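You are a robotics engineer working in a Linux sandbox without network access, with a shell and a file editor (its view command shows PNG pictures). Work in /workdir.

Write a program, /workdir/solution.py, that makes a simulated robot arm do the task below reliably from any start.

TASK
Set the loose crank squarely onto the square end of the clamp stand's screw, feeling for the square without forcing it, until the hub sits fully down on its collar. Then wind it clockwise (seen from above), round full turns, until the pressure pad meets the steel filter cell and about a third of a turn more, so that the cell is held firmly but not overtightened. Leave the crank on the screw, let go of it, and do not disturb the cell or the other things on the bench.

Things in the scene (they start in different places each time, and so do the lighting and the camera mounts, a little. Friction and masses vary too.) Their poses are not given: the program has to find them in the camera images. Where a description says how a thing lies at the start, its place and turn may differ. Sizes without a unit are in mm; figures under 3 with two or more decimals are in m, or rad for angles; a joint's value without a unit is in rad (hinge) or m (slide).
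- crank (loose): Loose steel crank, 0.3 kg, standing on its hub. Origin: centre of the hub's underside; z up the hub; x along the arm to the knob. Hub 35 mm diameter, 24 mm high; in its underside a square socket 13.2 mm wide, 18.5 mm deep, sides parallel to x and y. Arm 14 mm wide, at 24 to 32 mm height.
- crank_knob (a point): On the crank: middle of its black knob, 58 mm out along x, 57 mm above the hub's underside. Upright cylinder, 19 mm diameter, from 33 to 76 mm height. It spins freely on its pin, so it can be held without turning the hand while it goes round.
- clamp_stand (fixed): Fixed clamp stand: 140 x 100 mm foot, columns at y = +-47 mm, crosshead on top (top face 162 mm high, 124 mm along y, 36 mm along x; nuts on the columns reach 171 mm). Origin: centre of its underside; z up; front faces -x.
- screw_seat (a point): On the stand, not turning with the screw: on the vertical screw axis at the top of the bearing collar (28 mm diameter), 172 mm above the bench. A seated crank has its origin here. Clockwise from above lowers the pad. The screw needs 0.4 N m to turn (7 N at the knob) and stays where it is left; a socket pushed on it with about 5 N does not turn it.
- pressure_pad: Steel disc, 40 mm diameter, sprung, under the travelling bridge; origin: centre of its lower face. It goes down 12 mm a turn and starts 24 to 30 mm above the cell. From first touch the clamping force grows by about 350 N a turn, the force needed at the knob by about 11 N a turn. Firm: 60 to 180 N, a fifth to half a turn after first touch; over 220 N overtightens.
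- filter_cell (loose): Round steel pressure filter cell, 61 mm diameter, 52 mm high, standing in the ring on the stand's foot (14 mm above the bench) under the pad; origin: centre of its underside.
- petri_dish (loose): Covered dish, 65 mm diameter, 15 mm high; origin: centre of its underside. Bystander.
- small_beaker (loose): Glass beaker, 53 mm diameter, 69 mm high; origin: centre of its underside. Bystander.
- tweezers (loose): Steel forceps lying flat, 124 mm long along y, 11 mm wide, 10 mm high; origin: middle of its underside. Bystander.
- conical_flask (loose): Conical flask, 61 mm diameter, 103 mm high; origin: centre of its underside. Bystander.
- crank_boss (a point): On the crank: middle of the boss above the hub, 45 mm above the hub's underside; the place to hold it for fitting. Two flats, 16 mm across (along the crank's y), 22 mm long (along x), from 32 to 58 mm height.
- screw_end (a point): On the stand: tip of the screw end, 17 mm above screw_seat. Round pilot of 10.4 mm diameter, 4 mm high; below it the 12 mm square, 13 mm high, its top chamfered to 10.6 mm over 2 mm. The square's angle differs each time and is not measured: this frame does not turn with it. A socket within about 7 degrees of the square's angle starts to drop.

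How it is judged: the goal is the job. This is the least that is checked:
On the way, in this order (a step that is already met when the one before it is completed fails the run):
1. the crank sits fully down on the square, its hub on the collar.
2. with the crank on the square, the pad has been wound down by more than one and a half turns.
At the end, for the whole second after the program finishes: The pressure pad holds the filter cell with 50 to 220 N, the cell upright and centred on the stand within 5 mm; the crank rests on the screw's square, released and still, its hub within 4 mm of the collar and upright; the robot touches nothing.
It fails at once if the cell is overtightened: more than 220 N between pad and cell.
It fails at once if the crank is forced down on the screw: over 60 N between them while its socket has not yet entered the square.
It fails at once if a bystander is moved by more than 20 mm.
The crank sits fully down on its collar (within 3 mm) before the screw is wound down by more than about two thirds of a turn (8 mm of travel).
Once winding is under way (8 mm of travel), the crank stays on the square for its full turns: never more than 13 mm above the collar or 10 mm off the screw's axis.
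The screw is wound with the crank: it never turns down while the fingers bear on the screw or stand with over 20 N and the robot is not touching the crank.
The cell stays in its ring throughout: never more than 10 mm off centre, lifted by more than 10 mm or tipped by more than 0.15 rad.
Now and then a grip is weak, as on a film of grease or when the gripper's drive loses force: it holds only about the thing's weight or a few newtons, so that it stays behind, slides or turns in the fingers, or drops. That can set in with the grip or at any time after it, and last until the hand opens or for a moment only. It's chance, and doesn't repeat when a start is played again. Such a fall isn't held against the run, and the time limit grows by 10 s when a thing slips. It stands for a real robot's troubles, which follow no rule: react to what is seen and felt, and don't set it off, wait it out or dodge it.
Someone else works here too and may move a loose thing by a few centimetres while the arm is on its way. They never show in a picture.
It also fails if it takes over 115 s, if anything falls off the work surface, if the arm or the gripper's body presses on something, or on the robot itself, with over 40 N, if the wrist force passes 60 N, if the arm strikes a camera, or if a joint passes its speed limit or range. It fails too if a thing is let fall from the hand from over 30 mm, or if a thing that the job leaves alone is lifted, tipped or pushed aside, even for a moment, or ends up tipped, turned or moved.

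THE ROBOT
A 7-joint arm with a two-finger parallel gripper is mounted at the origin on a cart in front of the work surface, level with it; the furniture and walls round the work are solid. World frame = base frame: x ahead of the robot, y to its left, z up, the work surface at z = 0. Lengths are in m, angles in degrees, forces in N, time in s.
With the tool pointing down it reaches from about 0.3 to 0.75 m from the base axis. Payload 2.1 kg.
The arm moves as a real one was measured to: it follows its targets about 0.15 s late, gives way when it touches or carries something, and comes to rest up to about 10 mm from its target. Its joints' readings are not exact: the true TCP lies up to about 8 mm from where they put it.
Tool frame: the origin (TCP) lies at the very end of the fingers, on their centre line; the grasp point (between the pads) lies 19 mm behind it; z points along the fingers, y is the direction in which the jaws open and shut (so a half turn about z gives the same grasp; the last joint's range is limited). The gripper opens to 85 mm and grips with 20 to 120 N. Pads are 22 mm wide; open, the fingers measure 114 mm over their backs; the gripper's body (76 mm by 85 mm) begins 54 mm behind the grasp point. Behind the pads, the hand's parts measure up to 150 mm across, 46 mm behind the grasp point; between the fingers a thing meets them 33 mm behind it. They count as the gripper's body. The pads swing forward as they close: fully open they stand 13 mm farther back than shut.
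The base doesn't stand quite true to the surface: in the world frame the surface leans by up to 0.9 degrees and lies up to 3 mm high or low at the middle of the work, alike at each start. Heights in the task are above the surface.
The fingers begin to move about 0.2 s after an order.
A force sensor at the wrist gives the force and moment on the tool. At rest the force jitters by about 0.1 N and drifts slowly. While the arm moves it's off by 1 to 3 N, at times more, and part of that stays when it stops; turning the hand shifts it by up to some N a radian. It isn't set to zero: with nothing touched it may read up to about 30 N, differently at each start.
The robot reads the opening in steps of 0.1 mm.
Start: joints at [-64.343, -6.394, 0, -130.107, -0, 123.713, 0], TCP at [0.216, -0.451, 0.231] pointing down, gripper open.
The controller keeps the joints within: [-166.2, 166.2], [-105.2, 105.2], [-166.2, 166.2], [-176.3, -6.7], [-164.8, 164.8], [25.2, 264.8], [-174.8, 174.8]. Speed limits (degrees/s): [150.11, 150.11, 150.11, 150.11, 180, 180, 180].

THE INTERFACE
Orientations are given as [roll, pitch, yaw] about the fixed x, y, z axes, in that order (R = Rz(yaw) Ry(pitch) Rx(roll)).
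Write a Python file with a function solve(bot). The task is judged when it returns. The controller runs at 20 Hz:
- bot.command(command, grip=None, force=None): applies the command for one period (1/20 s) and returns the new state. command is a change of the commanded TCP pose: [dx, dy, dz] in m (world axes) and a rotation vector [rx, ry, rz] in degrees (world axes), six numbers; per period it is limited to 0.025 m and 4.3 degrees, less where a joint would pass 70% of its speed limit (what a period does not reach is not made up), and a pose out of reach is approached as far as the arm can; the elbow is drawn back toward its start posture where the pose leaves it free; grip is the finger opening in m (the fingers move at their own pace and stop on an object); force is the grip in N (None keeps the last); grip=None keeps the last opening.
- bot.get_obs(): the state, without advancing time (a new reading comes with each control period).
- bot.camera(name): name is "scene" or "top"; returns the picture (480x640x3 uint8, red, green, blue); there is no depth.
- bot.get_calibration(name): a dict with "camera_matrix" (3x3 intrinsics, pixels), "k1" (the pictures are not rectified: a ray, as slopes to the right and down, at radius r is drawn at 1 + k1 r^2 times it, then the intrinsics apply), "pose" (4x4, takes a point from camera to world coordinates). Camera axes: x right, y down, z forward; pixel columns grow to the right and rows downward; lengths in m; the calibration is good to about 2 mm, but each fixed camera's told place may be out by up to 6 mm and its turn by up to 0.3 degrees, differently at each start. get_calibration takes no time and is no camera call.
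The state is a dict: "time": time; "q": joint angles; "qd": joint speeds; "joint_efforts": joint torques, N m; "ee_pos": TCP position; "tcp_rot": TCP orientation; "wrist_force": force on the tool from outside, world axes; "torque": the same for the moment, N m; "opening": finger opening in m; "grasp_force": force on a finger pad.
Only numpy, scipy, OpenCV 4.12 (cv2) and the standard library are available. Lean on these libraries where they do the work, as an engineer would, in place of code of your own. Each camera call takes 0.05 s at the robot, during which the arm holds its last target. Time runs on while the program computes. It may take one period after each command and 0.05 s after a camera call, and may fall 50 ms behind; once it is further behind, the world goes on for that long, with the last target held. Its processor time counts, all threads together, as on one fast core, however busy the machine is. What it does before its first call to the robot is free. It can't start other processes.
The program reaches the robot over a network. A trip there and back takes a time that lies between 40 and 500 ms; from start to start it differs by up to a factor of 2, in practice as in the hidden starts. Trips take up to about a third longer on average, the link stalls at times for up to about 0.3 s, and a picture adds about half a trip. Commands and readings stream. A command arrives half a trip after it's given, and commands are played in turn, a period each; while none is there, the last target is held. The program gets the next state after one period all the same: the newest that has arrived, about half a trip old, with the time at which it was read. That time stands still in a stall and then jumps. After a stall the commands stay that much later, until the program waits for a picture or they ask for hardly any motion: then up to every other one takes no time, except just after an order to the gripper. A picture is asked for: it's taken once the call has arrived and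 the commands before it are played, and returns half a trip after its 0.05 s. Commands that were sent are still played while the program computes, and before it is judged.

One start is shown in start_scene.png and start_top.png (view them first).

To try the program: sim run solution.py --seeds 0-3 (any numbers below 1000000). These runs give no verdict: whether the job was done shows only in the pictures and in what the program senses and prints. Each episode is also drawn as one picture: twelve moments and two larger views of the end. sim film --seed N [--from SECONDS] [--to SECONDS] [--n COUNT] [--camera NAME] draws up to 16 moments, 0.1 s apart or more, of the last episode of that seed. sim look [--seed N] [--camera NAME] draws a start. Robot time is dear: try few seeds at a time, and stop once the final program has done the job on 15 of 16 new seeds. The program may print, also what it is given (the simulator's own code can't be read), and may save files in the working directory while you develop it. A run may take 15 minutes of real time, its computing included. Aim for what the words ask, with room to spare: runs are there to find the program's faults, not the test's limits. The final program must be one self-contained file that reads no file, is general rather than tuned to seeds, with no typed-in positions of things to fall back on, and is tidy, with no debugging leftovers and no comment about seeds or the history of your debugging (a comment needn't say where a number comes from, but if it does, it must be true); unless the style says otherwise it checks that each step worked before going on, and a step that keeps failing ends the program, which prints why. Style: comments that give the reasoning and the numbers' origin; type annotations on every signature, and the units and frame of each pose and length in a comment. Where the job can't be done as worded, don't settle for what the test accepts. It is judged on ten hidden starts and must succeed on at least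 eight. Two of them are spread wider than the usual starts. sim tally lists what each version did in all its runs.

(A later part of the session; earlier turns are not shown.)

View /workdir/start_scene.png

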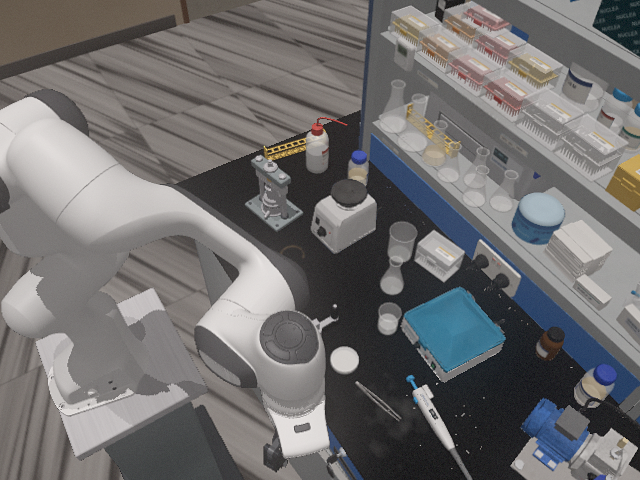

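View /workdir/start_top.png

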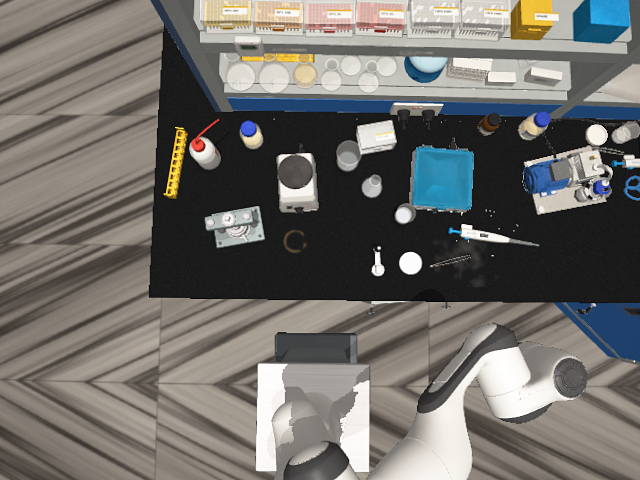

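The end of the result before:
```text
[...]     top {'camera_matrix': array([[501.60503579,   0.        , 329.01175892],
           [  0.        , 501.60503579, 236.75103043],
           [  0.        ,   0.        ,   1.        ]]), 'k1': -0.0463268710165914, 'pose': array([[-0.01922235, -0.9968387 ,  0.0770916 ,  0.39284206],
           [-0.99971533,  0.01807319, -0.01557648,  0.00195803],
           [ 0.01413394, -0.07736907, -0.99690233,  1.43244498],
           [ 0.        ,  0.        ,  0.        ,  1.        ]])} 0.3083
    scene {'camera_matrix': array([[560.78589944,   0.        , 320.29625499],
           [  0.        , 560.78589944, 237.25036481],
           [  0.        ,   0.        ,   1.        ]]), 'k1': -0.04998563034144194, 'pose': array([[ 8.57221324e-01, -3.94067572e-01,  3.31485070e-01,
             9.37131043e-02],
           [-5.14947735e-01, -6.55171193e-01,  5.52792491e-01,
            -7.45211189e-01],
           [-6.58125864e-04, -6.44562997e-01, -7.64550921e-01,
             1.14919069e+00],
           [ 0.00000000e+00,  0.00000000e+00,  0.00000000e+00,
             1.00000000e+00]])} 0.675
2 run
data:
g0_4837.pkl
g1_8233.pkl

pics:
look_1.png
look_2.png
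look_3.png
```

```bash
cd /workdir; cat > dev/crop.py <<'E'
import cv2,sys,numpy as np
a=cv2.imread('start_top.png');b=cv2.imread('start_scene.png')
def c(i,x,y,r=45):return cv2.resize(i[y-r:y+r,x-r:x+r],(630,630),interpolation=cv2.INTER_CUBIC)
cv2.imwrite('pics/c.png',np.vstack([np.hstack([c(a,235,226),c(a,380,260,30)]),np.hstack([c(b,272,190),c(b,325,320,30)])]))
E
python3 dev/crop.py; python3 -c "
import cv2
for i in (1,2,3):print(cv2.imread(f'pics/look_{i}.png').shape)"
```

View /workdir/pics/c.png

View /workdir/pics/look_1.png

View /workdir/pics/look_2.png

View /workdir/pics/look_3.png

```text
(480, 640, 3)
(480, 640, 3)
(480, 640, 3)
```

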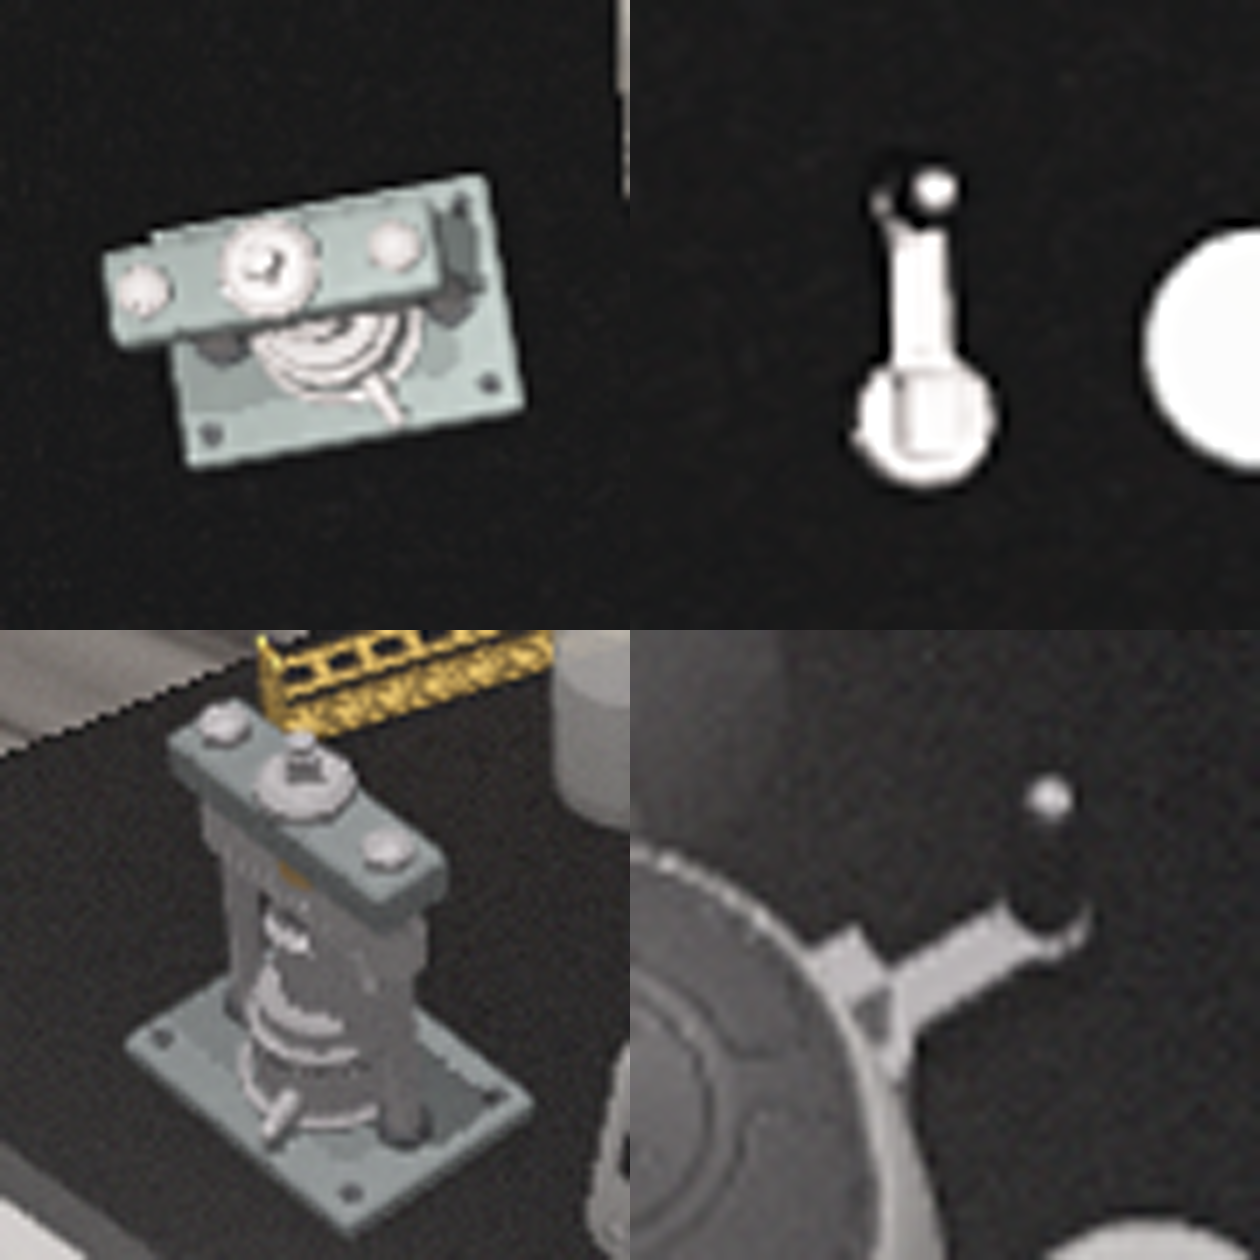

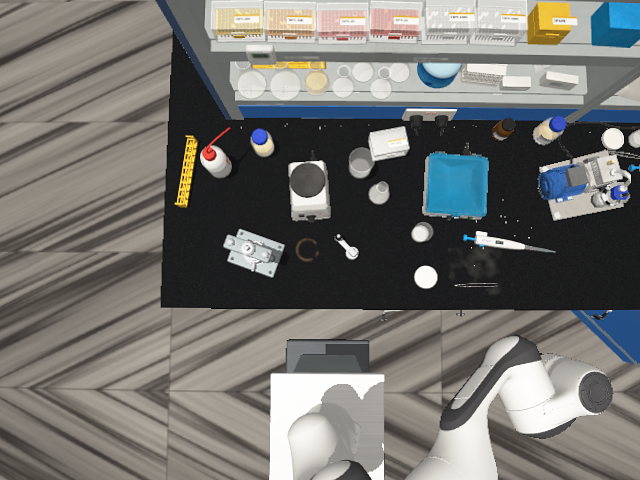

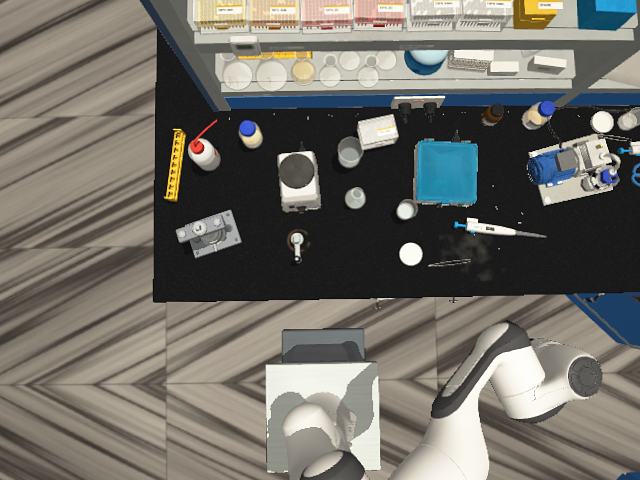

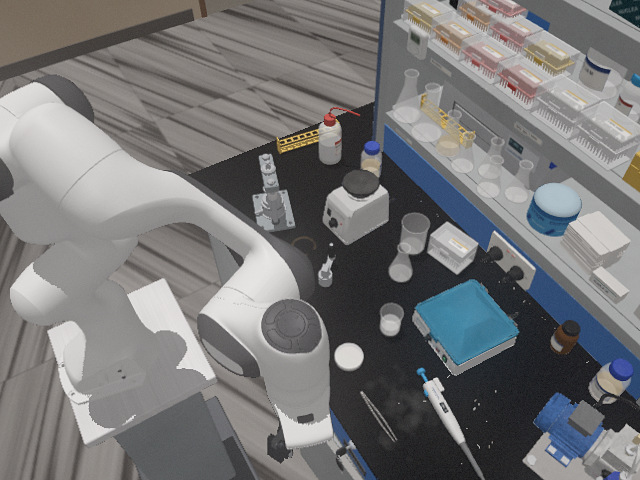

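```bash
cd /workdir; for s in $(seq 2 21); do sim look --seed $s --camera top; done >/dev/null; python3 -c "
import cv2,numpy as np
t=[cv2.resize(cv2.imread(f'pics/look_{i}.png')[150:320,150:500],None,fx=1.3,fy=1.3,interpolation=cv2.INTER_CUBIC) for i in range(4,24)]
cv2.imwrite('pics/c.png',np.vstack([np.hstack(t[i*4:i*4+4]) for i in range(5)]))"
```

View /workdir/pics/c.png

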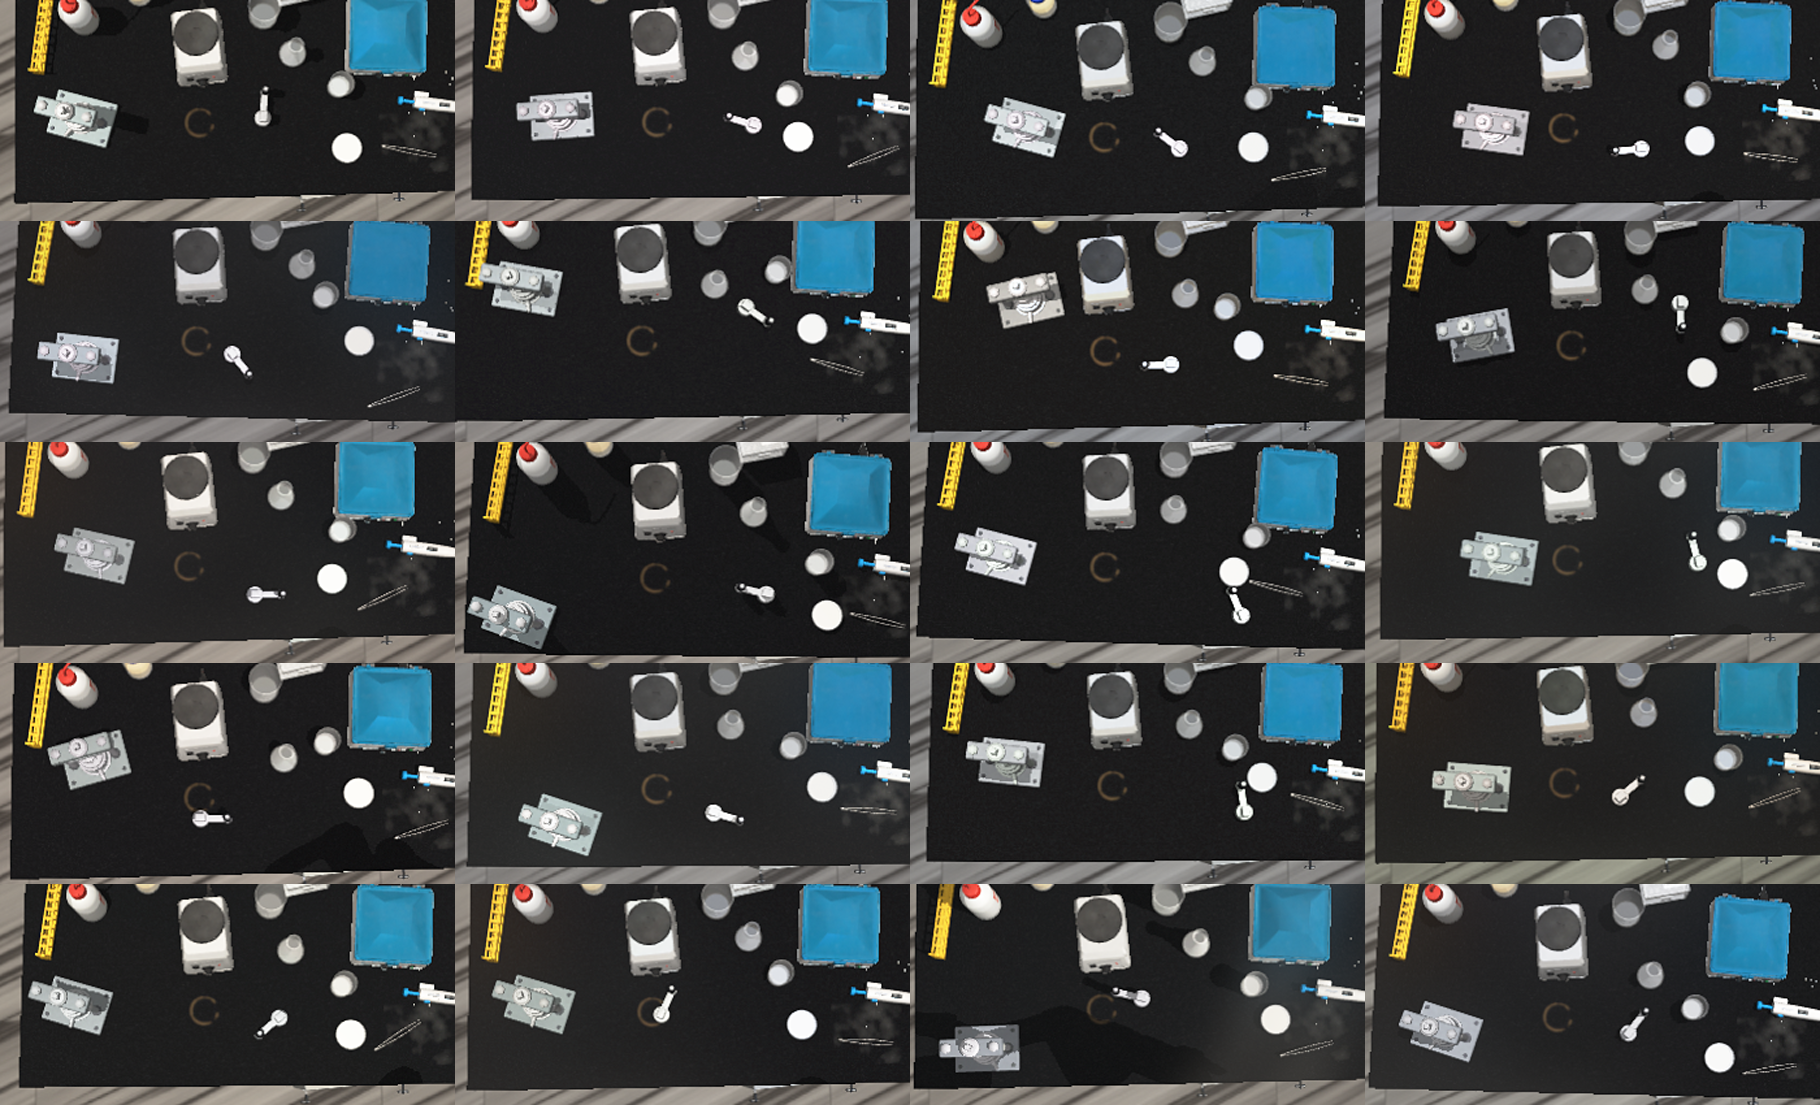

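```bash
cd /workdir; for s in 2 3 5 7 8 11 14 20; do sim look --seed $s --camera scene; done >/dev/null; python3 -c "
import cv2,numpy as np,pickle,glob
t=[cv2.resize(cv2.imread(f'pics/look_{i}.png')[120:270,205:335],None,fx=3.5,fy=3.5,interpolation=cv2.INTER_CUBIC) for i in range(24,32)]
cv2.imwrite('pics/c.png',np.vstack([np.hstack(t[i*4:i*4+4]) for i in range(2)]))
d=pickle.load(open(sorted(glob.glob('data/g*'))[0],'rb'))
def c(i,x,y,r=45):return cv2.resize(i[y-r:y+r,x-r:x+r,::-1],(720,720),interpolation=cv2.INTER_NEAREST)
cv2.imwrite('pics/d.png',np.vstack([np.hstack([c(d['top'],253,252,36),c(d['top'],346,246,20)]),np.hstack([c(d['scene'],272,192),c(d['scene'],326,265,24)])]))
"
```

View /workdir/pics/c.png

View /workdir/pics/d.png

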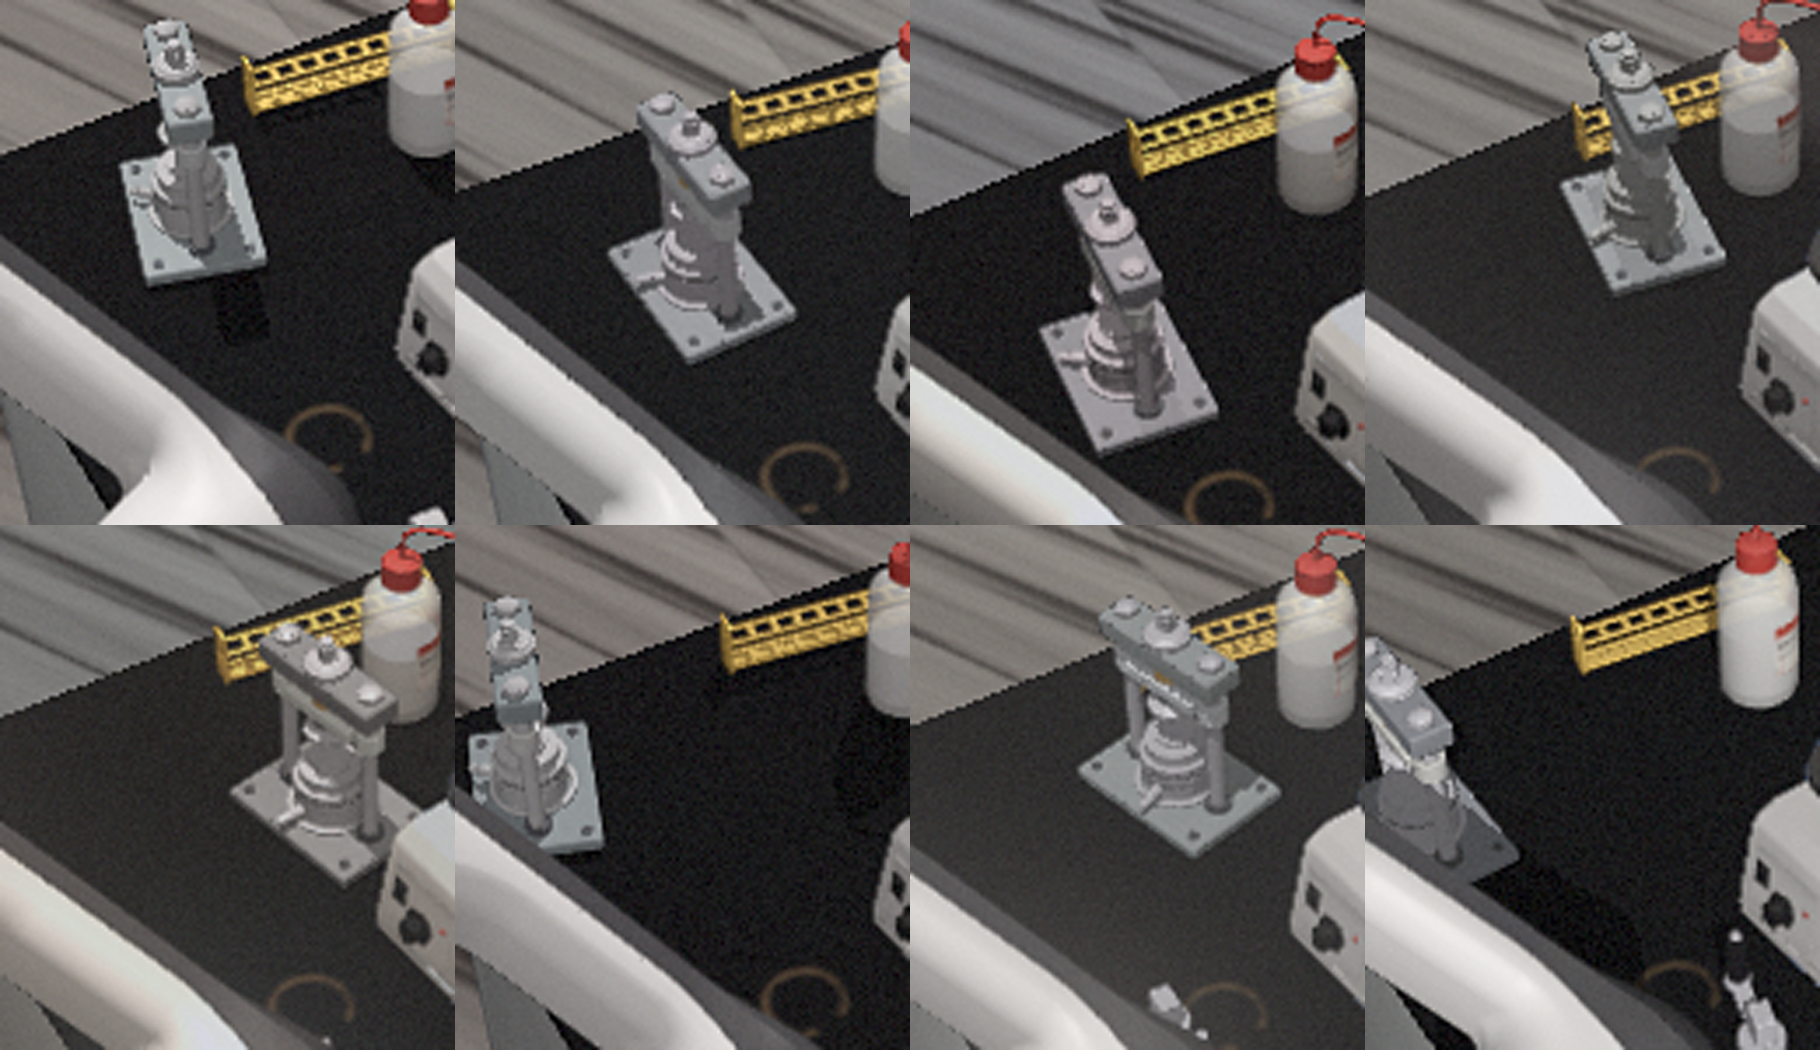

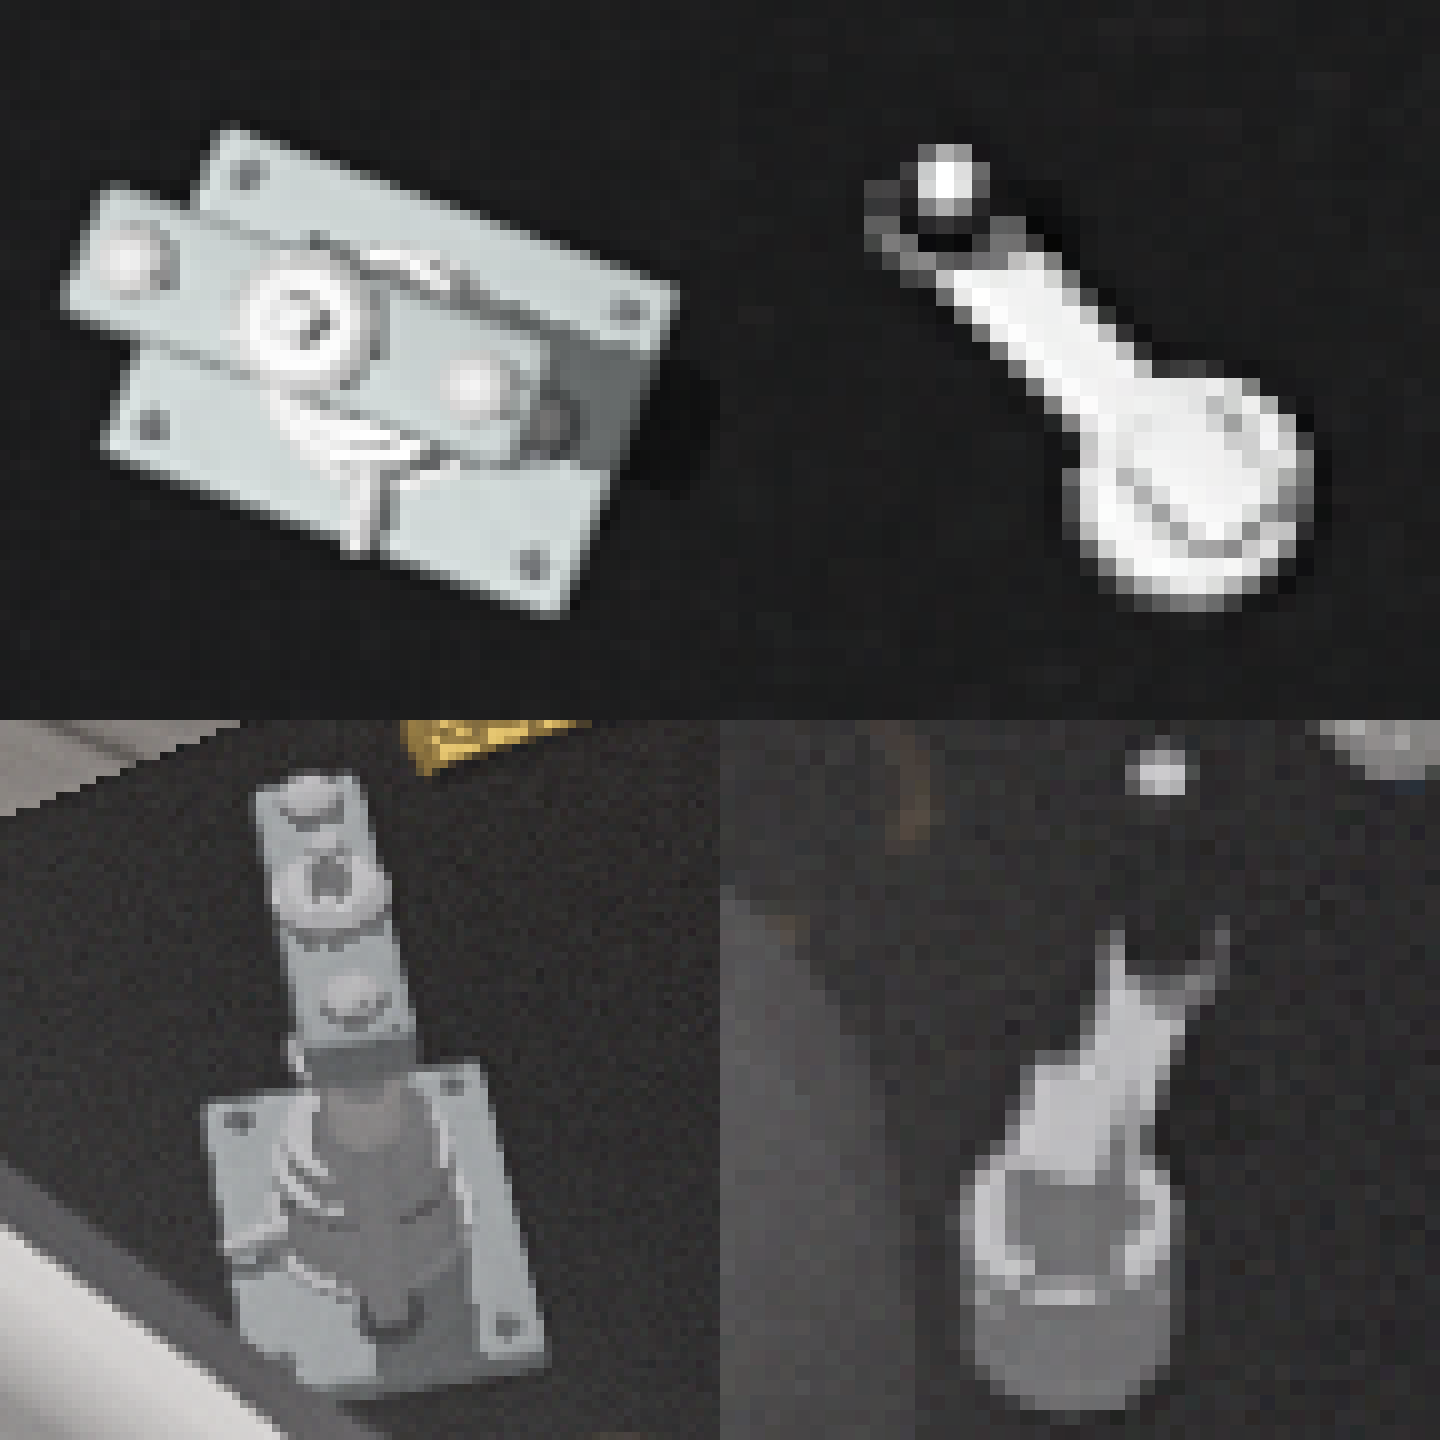

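```bash
cd /workdir; cat > dev/p1_vision.py <<'E'
"""Fit a loose crank on a clamp stand's screw and wind the pad down on the filter cell.

Unless a comment says otherwise, lengths are in m, angles in rad, forces in N and times in s, and
positions are in the world (base) frame. A "pose" of a thing is [x, y, z, yaw] of its origin.

The cameras and the joint readings each err by more than the socket's 1.4 mm of play, so only
differences are trusted: the held crank and the screw are measured in the same camera, and the last
millimetre and the square's angle are found by touch.
"""
from __future__ import annotations

from dataclasses import dataclass
from typing import Any, Callable

import cv2
import numpy as np
from scipy.spatial.transform import Rotation

cv2.setNumThreads(1)  # processor time counts over all threads

Array = np.ndarray


class StepFailed(Exception):
    """A step did not work; the message says why."""


def rot_z(yaw: float) -> Array:
    """Rotation matrix about the vertical."""
    return Rotation.from_rotvec([0.0, 0.0, yaw]).as_matrix()


def heading(angle: float) -> Array:
    """Level unit vector at `angle` from the world's x axis."""
    return np.array([np.cos(angle), np.sin(angle), 0.0])


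def wrap(angle: float, period: float = 2 * np.pi) -> float:
    """The angle brought to within half a period of zero."""
    return (angle + period / 2) % period - period / 2


# ------------------------------------------------------------------------------------------------
# Shapes
# ------------------------------------------------------------------------------------------------

@dataclass
class Prism:
    """An upright convex prism in its thing's frame; prisms of one material share their shades."""
    outline: Array  # (n, 2) corners, anticlockwise, m
    bottom: float  # m
    top: float  # m
    material: int


def box(x: float, y: float, size_x: float, size_y: float, bottom: float, top: float, material: int) -> Prism:
    """A box centred on (x, y); all arguments in mm in the thing's frame."""
    corners = np.array([[-1, -1], [1, -1], [1, 1], [-1, 1]]) * [size_x / 2, size_y / 2] + [x, y]
    return Prism(corners / 1000, bottom / 1000, top / 1000, material)


def disc(x: float, y: float, diameter: float, bottom: float, top: float, material: int) -> Prism:
    """An upright cylinder centred on (x, y); all arguments in mm in the thing's frame."""
    angles = np.linspace(0, 2 * np.pi, 16, endpoint=False)
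    radius = 1.013 * diameter / 2  # gives the 16-gon the circle's area
    corners = radius * np.c_[np.cos(angles), np.sin(angles)] + [x, y]
    return Prism(corners / 1000, bottom / 1000, top / 1000, material)


# A shape is a list of layers, drawn from the lowest up and within a layer from far to near.
# Sizes come from the task; those it does not give (pin cap, arm's end, flange, nuts, thicknesses)
# were fitted to the pictures.
Shape = list[list[Prism]]
CRANK: Shape = [
    [disc(0, 0, 35, 0, 24, 0)],
    [box(29, 0, 58, 14, 24, 32, 0), disc(58, 0, 22, 24, 32, 0)],
    [box(0, 0, 22, 16, 32, 58, 0), disc(58, 0, 19, 33, 76, 1)],
    [disc(58, 0, 10, 76, 78, 0)],
]
STAND: Shape = [
    [box(0, 0, 100, 140, 0, 10, 0)],
    [disc(0, -47, 16, 10, 144, 1), disc(0, 0, 64, 10, 66, 1), disc(0, 47, 16, 10, 144, 1)],
    [box(0, 0, 36, 124, 144, 162, 2)],
    [disc(0, -47, 18, 162, 169, 3), disc(0, 0, 35, 162, 168, 3), disc(0, 47, 18, 162, 169, 3)],
    [disc(0, 0, 28, 168, 172, 3)],
    [disc(0, 0, 13, 172, 185, 4)],
    [disc(0, 0, 10.4, 185, 189, 3)],
]


# ------------------------------------------------------------------------------------------------
# Vision
# ------------------------------------------------------------------------------------------------

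class View:
    """One grey picture with its camera's calibration."""

    def __init__(self, picture: Array, calibration: dict[str, Any]) -> None:
        self.grey = cv2.cvtColor(picture, cv2.COLOR_RGB2GRAY).astype(np.float32)
        self.matrix = np.asarray(calibration["camera_matrix"])
        self.k1 = float(calibration["k1"])
        pose = np.asarray(calibration["pose"])
        self.axes, self.place = pose[:3, :3], pose[:3, 3]  # camera in the world frame

    def project(self, points: Array) -> Array:
        """Pixels (column, row) of world points (..., 3)."""
        local = (points - self.place) @ self.axes
        slope = local[..., :2] / local[..., 2:]
        slope = slope * (1 + self.k1 * (slope ** 2).sum(-1, keepdims=True))
        return slope * np.diag(self.matrix)[:2] + self.matrix[:2, 2]

    def plan(self, corner: Array, cells: tuple[int, int], cell: float, height: float) -> Array:
        """The picture redrawn on the level plane at `height`: rows along x, columns along y."""
        i, j = np.mgrid[:cells[0], :cells[1]]
        points = np.stack([corner[0] + i * cell, corner[1] + j * cell, np.full(i.shape, height)], -1)
        return cv2.remap(self.grey, self.project(points).astype(np.float32), None, cv2.INTER_LINEAR)


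SHADES = 5  # per material: the top, and sides facing four ways


def draw(view: View, shape: Shape, origin: Array, turn: Array, window: Array, zoom: int) -> Array:
    """Face labels (0: background) of a shape in a window [left, top, width, height] of the picture."""
    labels = np.zeros((window[3] * zoom, window[2] * zoom), np.uint8)
    eye = turn.T @ (view.place - origin)  # camera in the thing's frame
    for layer in shape:
        for prism in sorted(layer, key=lambda p: -np.linalg.norm(p.outline.mean(0) - eye[:2])):
            n = len(prism.outline)
            corners = np.c_[np.tile(prism.outline, (2, 1)), np.repeat([prism.bottom, prism.top], n)]
            pixels = (view.project(corners @ turn.T + origin) - window[:2] + 0.5) * zoom - 0.5
            pixels = np.round(pixels * 16).astype(np.int32)  # four fractional bits
            edges = np.roll(prism.outline, -1, 0) - prism.outline
            normals = np.c_[edges[:, 1], -edges[:, 0]]
            quadrant = np.round(np.arctan2(normals[:, 1], normals[:, 0]) / (np.pi / 2)).astype(int) % 4
            first = 1 + prism.material * SHADES
            for i in np.flatnonzero((normals * (eye[:2] - prism.outline)).sum(1) > 0):
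                j = (i + 1) % n
                cv2.fillConvexPoly(labels, pixels[[i, j, j + n, i + n]], int(first + 1 + quadrant[i]), shift=4)
            if eye[2] > prism.top:
                cv2.fillConvexPoly(labels, pixels[n:], first, shift=4)
    return labels


def window_round(view: View, shape: Shape, origin: Array, turn: Array, margin: int) -> Array:
    """The window [left, top, width, height], in pixels, that holds the shape with a margin."""
    corners = np.vstack([np.c_[p.outline, np.full(len(p.outline), z)]
                         for layer in shape for p in layer for z in (p.bottom, p.top)])
    pixels = view.project(corners @ turn.T + origin)
    size = np.array(view.grey.shape[::-1])
    low = np.clip(np.floor(pixels.min(0)) - margin, 0, size - 8)
    high = np.clip(np.ceil(pixels.max(0)) + margin, low + 8, size)
    return np.r_[low, high - low].astype(int)


def cut(image: Array, window: Array) -> Array:
    """The part of an image inside a window [left, top, width, height]."""
    return image[window[1]:window[1] + window[3], window[0]:window[0] + window[2]]


def soften(image: Array) -> Array:
    """About the blur of the cameras' edges."""
    return cv2.GaussianBlur(image, (3, 3), 0.5)


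@dataclass
class Fit:
    """A shape's pose as one camera sees it."""
    pose: Array  # [x, y, z, yaw], world frame by that camera's calibration
    score: float  # share of the picture's variance round the shape that the shape explains


def fit_shape(view: View, shape: Shape, pose: Array, lean: Array | None = None,
              hidden: Array | None = None, behind: Array | None = None, rounds: int = 6) -> Fit:
    """Refine x, y and yaw of `pose` by drawing the shape and comparing it with the picture.

    One camera gives no depth, so z stays as given. The light is unknown, so every face's shade is
    solved for by least squares, and Cauchy weights discount shadows and unmodelled detail.
    `lean` tips the shape (world frame), `hidden` masks pixels, and `behind` is a picture of the
    background; without one the background is filled in from round the outline.
    """
    zoom = 5
    pose = np.array(pose, float)
    lean = np.eye(3) if lean is None else lean
    window = window_round(view, shape, pose[:3], lean @ rot_z(pose[3]), 6)
    seen = cut(view.grey, window)
    size = (int(window[2]), int(window[3]))
    usable = np.ones(seen.shape, bool) if hidden is None else ~cut(hidden, window)
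    count = 1 + SHADES * (1 + max(p.material for layer in shape for p in layer))
    pixel_of = np.arange(seen.size).reshape(seen.shape).repeat(zoom, 0).repeat(zoom, 1) * count
    steps = np.array([[0.0007, 0, 0, 0], [0, 0.0007, 0, 0], [0, 0, 0, 0.015]])  # about 1/4 pixel

    def labels_at(at: Array) -> Array:
        return draw(view, shape, at[:3], lean @ rot_z(at[3]), window, zoom)

    def picture_at(at: Array, shades: Array, background: Array) -> Array:
        labels = labels_at(at)
        body = cv2.resize(shades[labels], size, interpolation=cv2.INTER_AREA)
        clear = cv2.resize((labels == 0).astype(np.float32), size, interpolation=cv2.INTER_AREA)
        return soften(body) + soften(clear) * background

    score = 0.0
    for _ in range(rounds):
        cover = np.bincount((pixel_of + labels_at(pose)).ravel(), minlength=seen.size * count)
        cover = soften((cover / zoom ** 2).astype(np.float32).reshape(*seen.shape, count))
        inside = (cover[..., 0] < 0.7).astype(np.uint8)
        near = (cv2.dilate(inside, np.ones((7, 7), np.uint8)) > 0) & usable
        if (near & (inside > 0)).sum() < 20:
            return Fit(pose, 0.0)
        if behind is None:
            outside = ((cv2.dilate(inside, np.ones((5, 5), np.uint8)) == 0) & usable).astype(np.float32)
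            background = (cv2.GaussianBlur(seen * outside, (0, 0), 1.5)
                          / (cv2.GaussianBlur(outside, (0, 0), 1.5) + 1e-6))
        else:
            background = cut(behind, window)
        basis = cover[near][:, 1:].astype(float)
        wanted = (seen - cover[..., 0] * background)[near]
        typical = np.median(seen[near & (inside > 0)])  # the shade of faces that hardly show
        weight = np.ones(len(wanted))
        for _ in range(3):
            shades = np.linalg.solve(basis.T * weight @ basis + 0.05 * np.eye(count - 1),
                                     basis.T @ (weight * wanted) + 0.05 * typical)
            error = wanted - basis @ shades
            weight = 1 / (1 + (error / max(12.0, 3.5 * np.median(np.abs(error)))) ** 2)
        score = 1 - float(np.mean(error ** 2) / np.var(seen[near]))
        table = np.r_[0, shades].astype(np.float32)
        slopes = np.stack([(picture_at(pose + s, table, background) - picture_at(pose - s, table, background))[near] / 2
                           for s in steps], 1)
        # The shades are solved for again with the step, or they would hold it back.
        both = np.c_[slopes, basis]
        step = np.linalg.solve(both.T * weight @ both + 0.05 * np.eye(count + 2), both.T @ (weight * error))[:3]
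        pose += np.clip(1.3 * step, -4, 4) @ steps  # reweighted least squares steps fall short
        if np.abs(step).max() < 0.08:
            break
    return Fit(pose, score)


# The part of the bench that the arm reaches with the tool pointing down, world x and y.
SEARCH_CORNER = np.array([0.22, -0.50])
SEARCH_SIZE = np.array([0.56, 1.00])


def search(view: View, shape: Shape, yaws: Array, shades: Array, centre: Array, reach: Array, keep: int) -> list[Array]:
    """The best few rough poses of a shape within `reach` (x, y) of `centre`, by template matching."""
    box_corners = centre + np.array([[-1, -1, 0], [1, -1, 0], [1, 1, 0], [-1, 1, 0]]) * np.r_[reach, 0]
    outline = view.project(box_corners)
    middle = view.project(centre)
    # Moving a level thing moves its picture by this homography (distortion is too slight to matter).
    to_world = cv2.getPerspectiveTransform(outline.astype(np.float32), box_corners[:, :2].astype(np.float32))
    allowed = np.zeros(view.grey.shape, np.uint8)
    cv2.fillConvexPoly(allowed, np.round(outline).astype(np.int32), 1)
    left, top, width, height = cv2.boundingRect(allowed)
    padded = cv2.copyMakeBorder(view.grey, 100, 100, 100, 100, cv2.BORDER_REPLICATE)
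    best, best_yaw = np.full((height, width), -1.0, np.float32), np.zeros((height, width))
    for yaw in yaws:
        window = window_round(view, shape, centre, rot_z(yaw), 3)
        labels = draw(view, shape, centre, rot_z(yaw), window, 3)
        size = (int(window[2]), int(window[3]))
        template = soften(cv2.resize(shades[labels], size, interpolation=cv2.INTER_AREA))
        mask = cv2.dilate(cv2.resize((labels > 0).astype(np.float32), size), np.ones((7, 7), np.uint8))
        start = np.array([left, top]) + window[:2] - np.round(middle).astype(int) + 100
        part = cut(padded, np.r_[start, width + size[0] - 1, height + size[1] - 1])
        match = np.nan_to_num(cv2.matchTemplate(part, template, cv2.TM_CCOEFF_NORMED, mask=mask), posinf=0, neginf=0)
        best_yaw[match > best] = yaw
        best = np.maximum(best, match)
    best[allowed[top:top + height, left:left + width] == 0] = -1
    poses = []
    for _ in range(keep):
        _, value, _, (column, row) = cv2.minMaxLoc(best)
        pixel = np.array([[[left + column, top + row]]], float) + middle - np.round(middle)
        poses.append(np.r_[cv2.perspectiveTransform(pixel, to_world)[0, 0], centre[2], best_yaw[row, column], value])
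        cv2.circle(best, (column, row), 8, -1, -1)
    return poses


def shade_table(*materials: tuple[float, float]) -> Array:
    """Label-to-grey table for a black bench from each material's (top, side) greys."""
    return np.array([30] + [grey for top, side in materials for grey in (top, side, side, side, side)], np.float32)


# Typical greys in the pictures; the matching ignores gain and offset.
CRANK_SHADES = shade_table((220, 130), (25, 25))
STAND_SHADES = shade_table((170, 110), (190, 120), (170, 110), (200, 120), (200, 110))
E
cat > dev/tv.py <<'E'
import sys,pickle,glob,time;sys.path.insert(0,'dev')
from p1_vision import *
d=pickle.load(open(sorted(glob.glob('data/g*'))[0],'rb'))
def overlay(v,shape,pose,lean=np.eye(3),Z=8,size=400):
    w=window_round(v,shape,pose[:3],lean@rot_z(pose[3]),6)
    L=draw(v,shape,pose[:3],lean@rot_z(pose[3]),w,Z)
    im=cv2.cvtColor(cv2.resize(cut(v.grey,w),None,fx=Z,fy=Z,interpolation=cv2.INTER_CUBIC).clip(0,255).astype(np.uint8),cv2.COLOR_GRAY2BGR)
    e=(L!=np.roll(L,1,0))|(L!=np.roll(L,1,1)); im[e]=(0,0,255)
    s=size/max(im.shape); im=cv2.resize(im,None,fx=s,fy=s,interpolation=cv2.INTER_AREA)
    o=np.zeros((size,size,3),np.uint8);o[:im.shape[0],:im.shape[1]]=im[:size,:size];return o
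if __name__=='__main__':
  np.set_printoptions(precision=3,suppress=True,linewidth=200)
  for i in range(4,24):
    v=View(cv2.imread(f'pics/look_{i}.png')[...,::-1].copy(),d['top_cal'])
    t=time.process_time()
    c=search(v,CRANK,np.radians(np.arange(0,360,15)),CRANK_SHADES,np.array([.5,0,0]),np.array([.25,.45]),3);t1=time.process_time()
    cf=[fit_shape(v,CRANK,p[:4]) for p in c];t2=time.process_time()
    s=search(v,STAND,np.radians(np.arange(-90,90,10)),STAND_SHADES,np.array([.5,.2,0]),np.array([.25,.3]),3);t3=time.process_time()
    sf=[fit_shape(v,STAND,p[:4]) for p in s];t4=time.process_time()
    print(i-2,c[0][:4],np.array([p[4] for p in c]),np.array([f.score for f in cf]),'|',s[0][:4],np.array([p[4] for p in s]),np.array([f.score for f in sf]),np.diff([t,t1,t2,t3,t4]))
  rows=[]
  for f in sorted(glob.glob('data/g*')):
    d=pickle.load(open(f,'rb'));v=View(d['top'],d['top_cal']);u=View(d['scene'],d['scene_cal'])
    c=fit_shape(v,CRANK,search(v,CRANK,np.radians(np.arange(0,360,15)),CRANK_SHADES,np.array([.5,0,0]),np.array([.25,.45]),1)[0][:4],rounds=10)
    s=fit_shape(v,STAND,search(v,STAND,np.radians(np.arange(-90,90,10)),STAND_SHADES,np.array([.5,.2,0]),np.array([.25,.3]),1)[0][:4],rounds=10)
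    c2=fit_shape(u,CRANK,search(u,CRANK,[c.pose[3]],CRANK_SHADES,c.pose[:3],np.array([.03,.03]),1)[0][:4],rounds=10)
    s2=fit_shape(u,STAND,search(u,STAND,[s.pose[3]],STAND_SHADES,s.pose[:3],np.array([.03,.03]),1)[0][:4],rounds=10)
    print(c,c2,s,s2,sep='\n')
    rows.append(np.hstack([overlay(v,CRANK,c.pose,Z=12,size=480),overlay(u,CRANK,c2.pose,Z=12,size=480),overlay(v,STAND,s.pose,size=480),overlay(u,STAND,s2.pose,size=480)]))
  cv2.imwrite('pics/c.png',np.vstack(rows))
E
python3 dev/tv.py
```

View /workdir/pics/c.png

```text
2 [ 0.529 -0.069  0.     0.   ] [0.899 0.659 0.652] [0.907 0.552 0.553] | [ 0.528  0.337  0.    -0.175] [0.72  0.573 0.499] [0.784 0.494 0.535] [1.889 0.21  0.913 0.983]
3 [ 0.512 -0.148  0.     1.309] [0.919 0.673 0.658] [0.947 0.518 0.581] | [0.531 0.279 0.    0.   ] [0.772 0.575 0.53 ] [0.81  0.518 0.564] [2.077 0.342 1.179 1.284]
4 [ 0.462 -0.084  0.     1.047] [0.874 0.656 0.65 ] [0.964 0.616 0.523] | [ 0.508  0.253  0.    -0.349] [0.822 0.58  0.552] [0.902 0.548 0.62 ] [2.425 0.331 1.041 1.39 ]
5 [ 0.457 -0.098  0.     1.571] [0.863 0.657 0.645] [0.929 0.538 0.55 ] | [ 0.503  0.227  0.    -0.175] [0.893 0.586 0.571] [0.874 0.614 0.559] [2.494 0.322 1.043 1.208]
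6 [0.494 0.003 0.    3.927] [0.866 0.675 0.662] [0.955 0.68  0.574] | [ 0.485  0.327  0.    -0.175] [0.725 0.566 0.551] [0.809 0.486 0.608] [2.552 0.296 1.077 1.387]
7 [ 0.599 -0.131  0.     4.189] [0.908 0.676 0.659] [0.824 0.594 0.502] | [ 0.642  0.357  0.    -0.175] [0.741 0.548 0.499] [0.812 0.584 0.538] [2.085 0.224 1.26  1.353]
8 [ 0.471 -0.064  0.     1.571] [0.925 0.66  0.65 ] [0.957 0.577 0.526] | [0.616 0.252 0.    0.175] [0.778 0.53  0.525] [0.835 0.504 0.507] [2.592 0.265 1.217 1.446]
9 [ 0.608 -0.186  0.     3.142] [0.871 0.673 0.662] [0.911 0.588 0.531] | [0.537 0.259 0.    0.175] [0.783 0.559 0.547] [0.819 0.728 0.567] [2.727 0.502 1.51  1.705]
10 [ 0.451 -0.052  0.     4.712] [0.94  0.683 0.68 ] [0.905 0.615 0.49 ] | [ 0.537  0.297  0.    -0.175] [0.879 0.608 0.588] [0.893 0.664 0.567] [2.549 0.406 1.451 1.837]
11 [ 0.451 -0.176  0.     1.309] [0.926 0.665 0.663] [0.926 0.518 0.584] | [ 0.402  0.371  0.    -0.349] [0.742 0.584 0.52 ] [0.804 0.54  0.584] [2.512 0.321 1.222 1.589]
12 [ 0.405 -0.222  0.     0.524] [0.722 0.685 0.671] [0.931 0.593 0.556] | [ 0.537  0.314  0.    -0.175] [0.798 0.57  0.561] [0.85  0.624 0.548] [2.462 0.31  1.252 1.511]
13 [ 0.524 -0.226  0.     0.262] [0.908 0.675 0.655] [0.882 0.52  0.542] | [ 0.532  0.207  0.    -0.175] [0.926 0.609 0.587] [0.897 0.598 0.628] [2.56  0.338 1.419 1.445]
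14 [0.445 0.069 0.    4.712] [0.921 0.661 0.654] [0.914 0.541 0.601] | [0.578 0.306 0.    0.349] [0.772 0.568 0.552] [0.888 0.536 0.629] [2.537 0.35  1.336 1.606]
15 [ 0.457 -0.061  0.     4.451] [0.946 0.66  0.649] [0.954 0.502 0.568] | [ 0.431  0.268  0.    -0.349] [0.83  0.601 0.57 ] [0.89  0.579 0.61 ] [3.015 0.393 1.357 1.756]
16 [ 0.46  -0.228  0.     0.262] [0.83  0.66  0.649] [0.933 0.584 0.527] | [ 0.572  0.295  0.    -0.175] [0.757 0.55  0.53 ] [0.813 0.629 0.496] [2.559 0.404 1.487 2.09 ]
17 [ 0.491 -0.052  0.     5.498] [0.886 0.67  0.664] [0.946 0.564 0.507] | [0.514 0.267 0.    0.   ] [0.715 0.533 0.528] [0.786 0.48  0.579] [2.288 0.287 1.279 1.567]
18 [ 0.494 -0.104  0.     2.356] [0.917 0.654 0.654] [0.917 0.586 0.548] | [ 0.52   0.345  0.    -0.349] [0.714 0.589 0.577] [0.754 0.599 0.486] [2.921 0.587 1.421 1.71 ]
19 [0.502 0.058 0.    5.76 ] [0.861 0.662 0.648] [0.945 0.565 0.547] | [ 0.523  0.328  0.    -0.349] [0.798 0.588 0.576] [0.84  0.54  0.607] [2.738 0.523 1.54  1.787]
20 [0.535 0.    0.    1.309] [0.912 0.664 0.66 ] [0.888 0.562 0.552] | [0.425 0.34  0.    0.   ] [0.649 0.531 0.502] [0.782 0.496 0.553] [2.59  0.233 1.035 1.186]
21 [ 0.46  -0.066  0.     5.498] [0.869 0.663 0.652] [0.898 0.557 0.518] | [ 0.462  0.332  0.    -0.349] [0.781 0.572 0.556] [0.796 0.597 0.527] [2.28  0.359 1.444 1.232]
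Fit(pose=array([ 0.493, -0.066,  0.   ,  0.76 ]), score=0.95599997057569)
Fit(pose=array([ 0.488, -0.064,  0.   ,  0.751]), score=0.8695081748871639)
Fit(pose=array([ 0.493,  0.207,  0.   , -0.342]), score=0.8710953894650978)
Fit(pose=array([ 0.488,  0.21 ,  0.   , -0.343]), score=0.7784194485868856)
Fit(pose=array([0.499, 0.071, 0.   , 3.154]), score=0.9232034990465192)
Fit(pose=array([0.504, 0.064, 0.   , 3.158]), score=0.8886150739714569)
Fit(pose=array([0.519, 0.31 , 0.   , 0.319]), score=0.88615329330132)
Fit(pose=array([0.525, 0.302, 0.   , 0.306]), score=0.7957249962352819)
```

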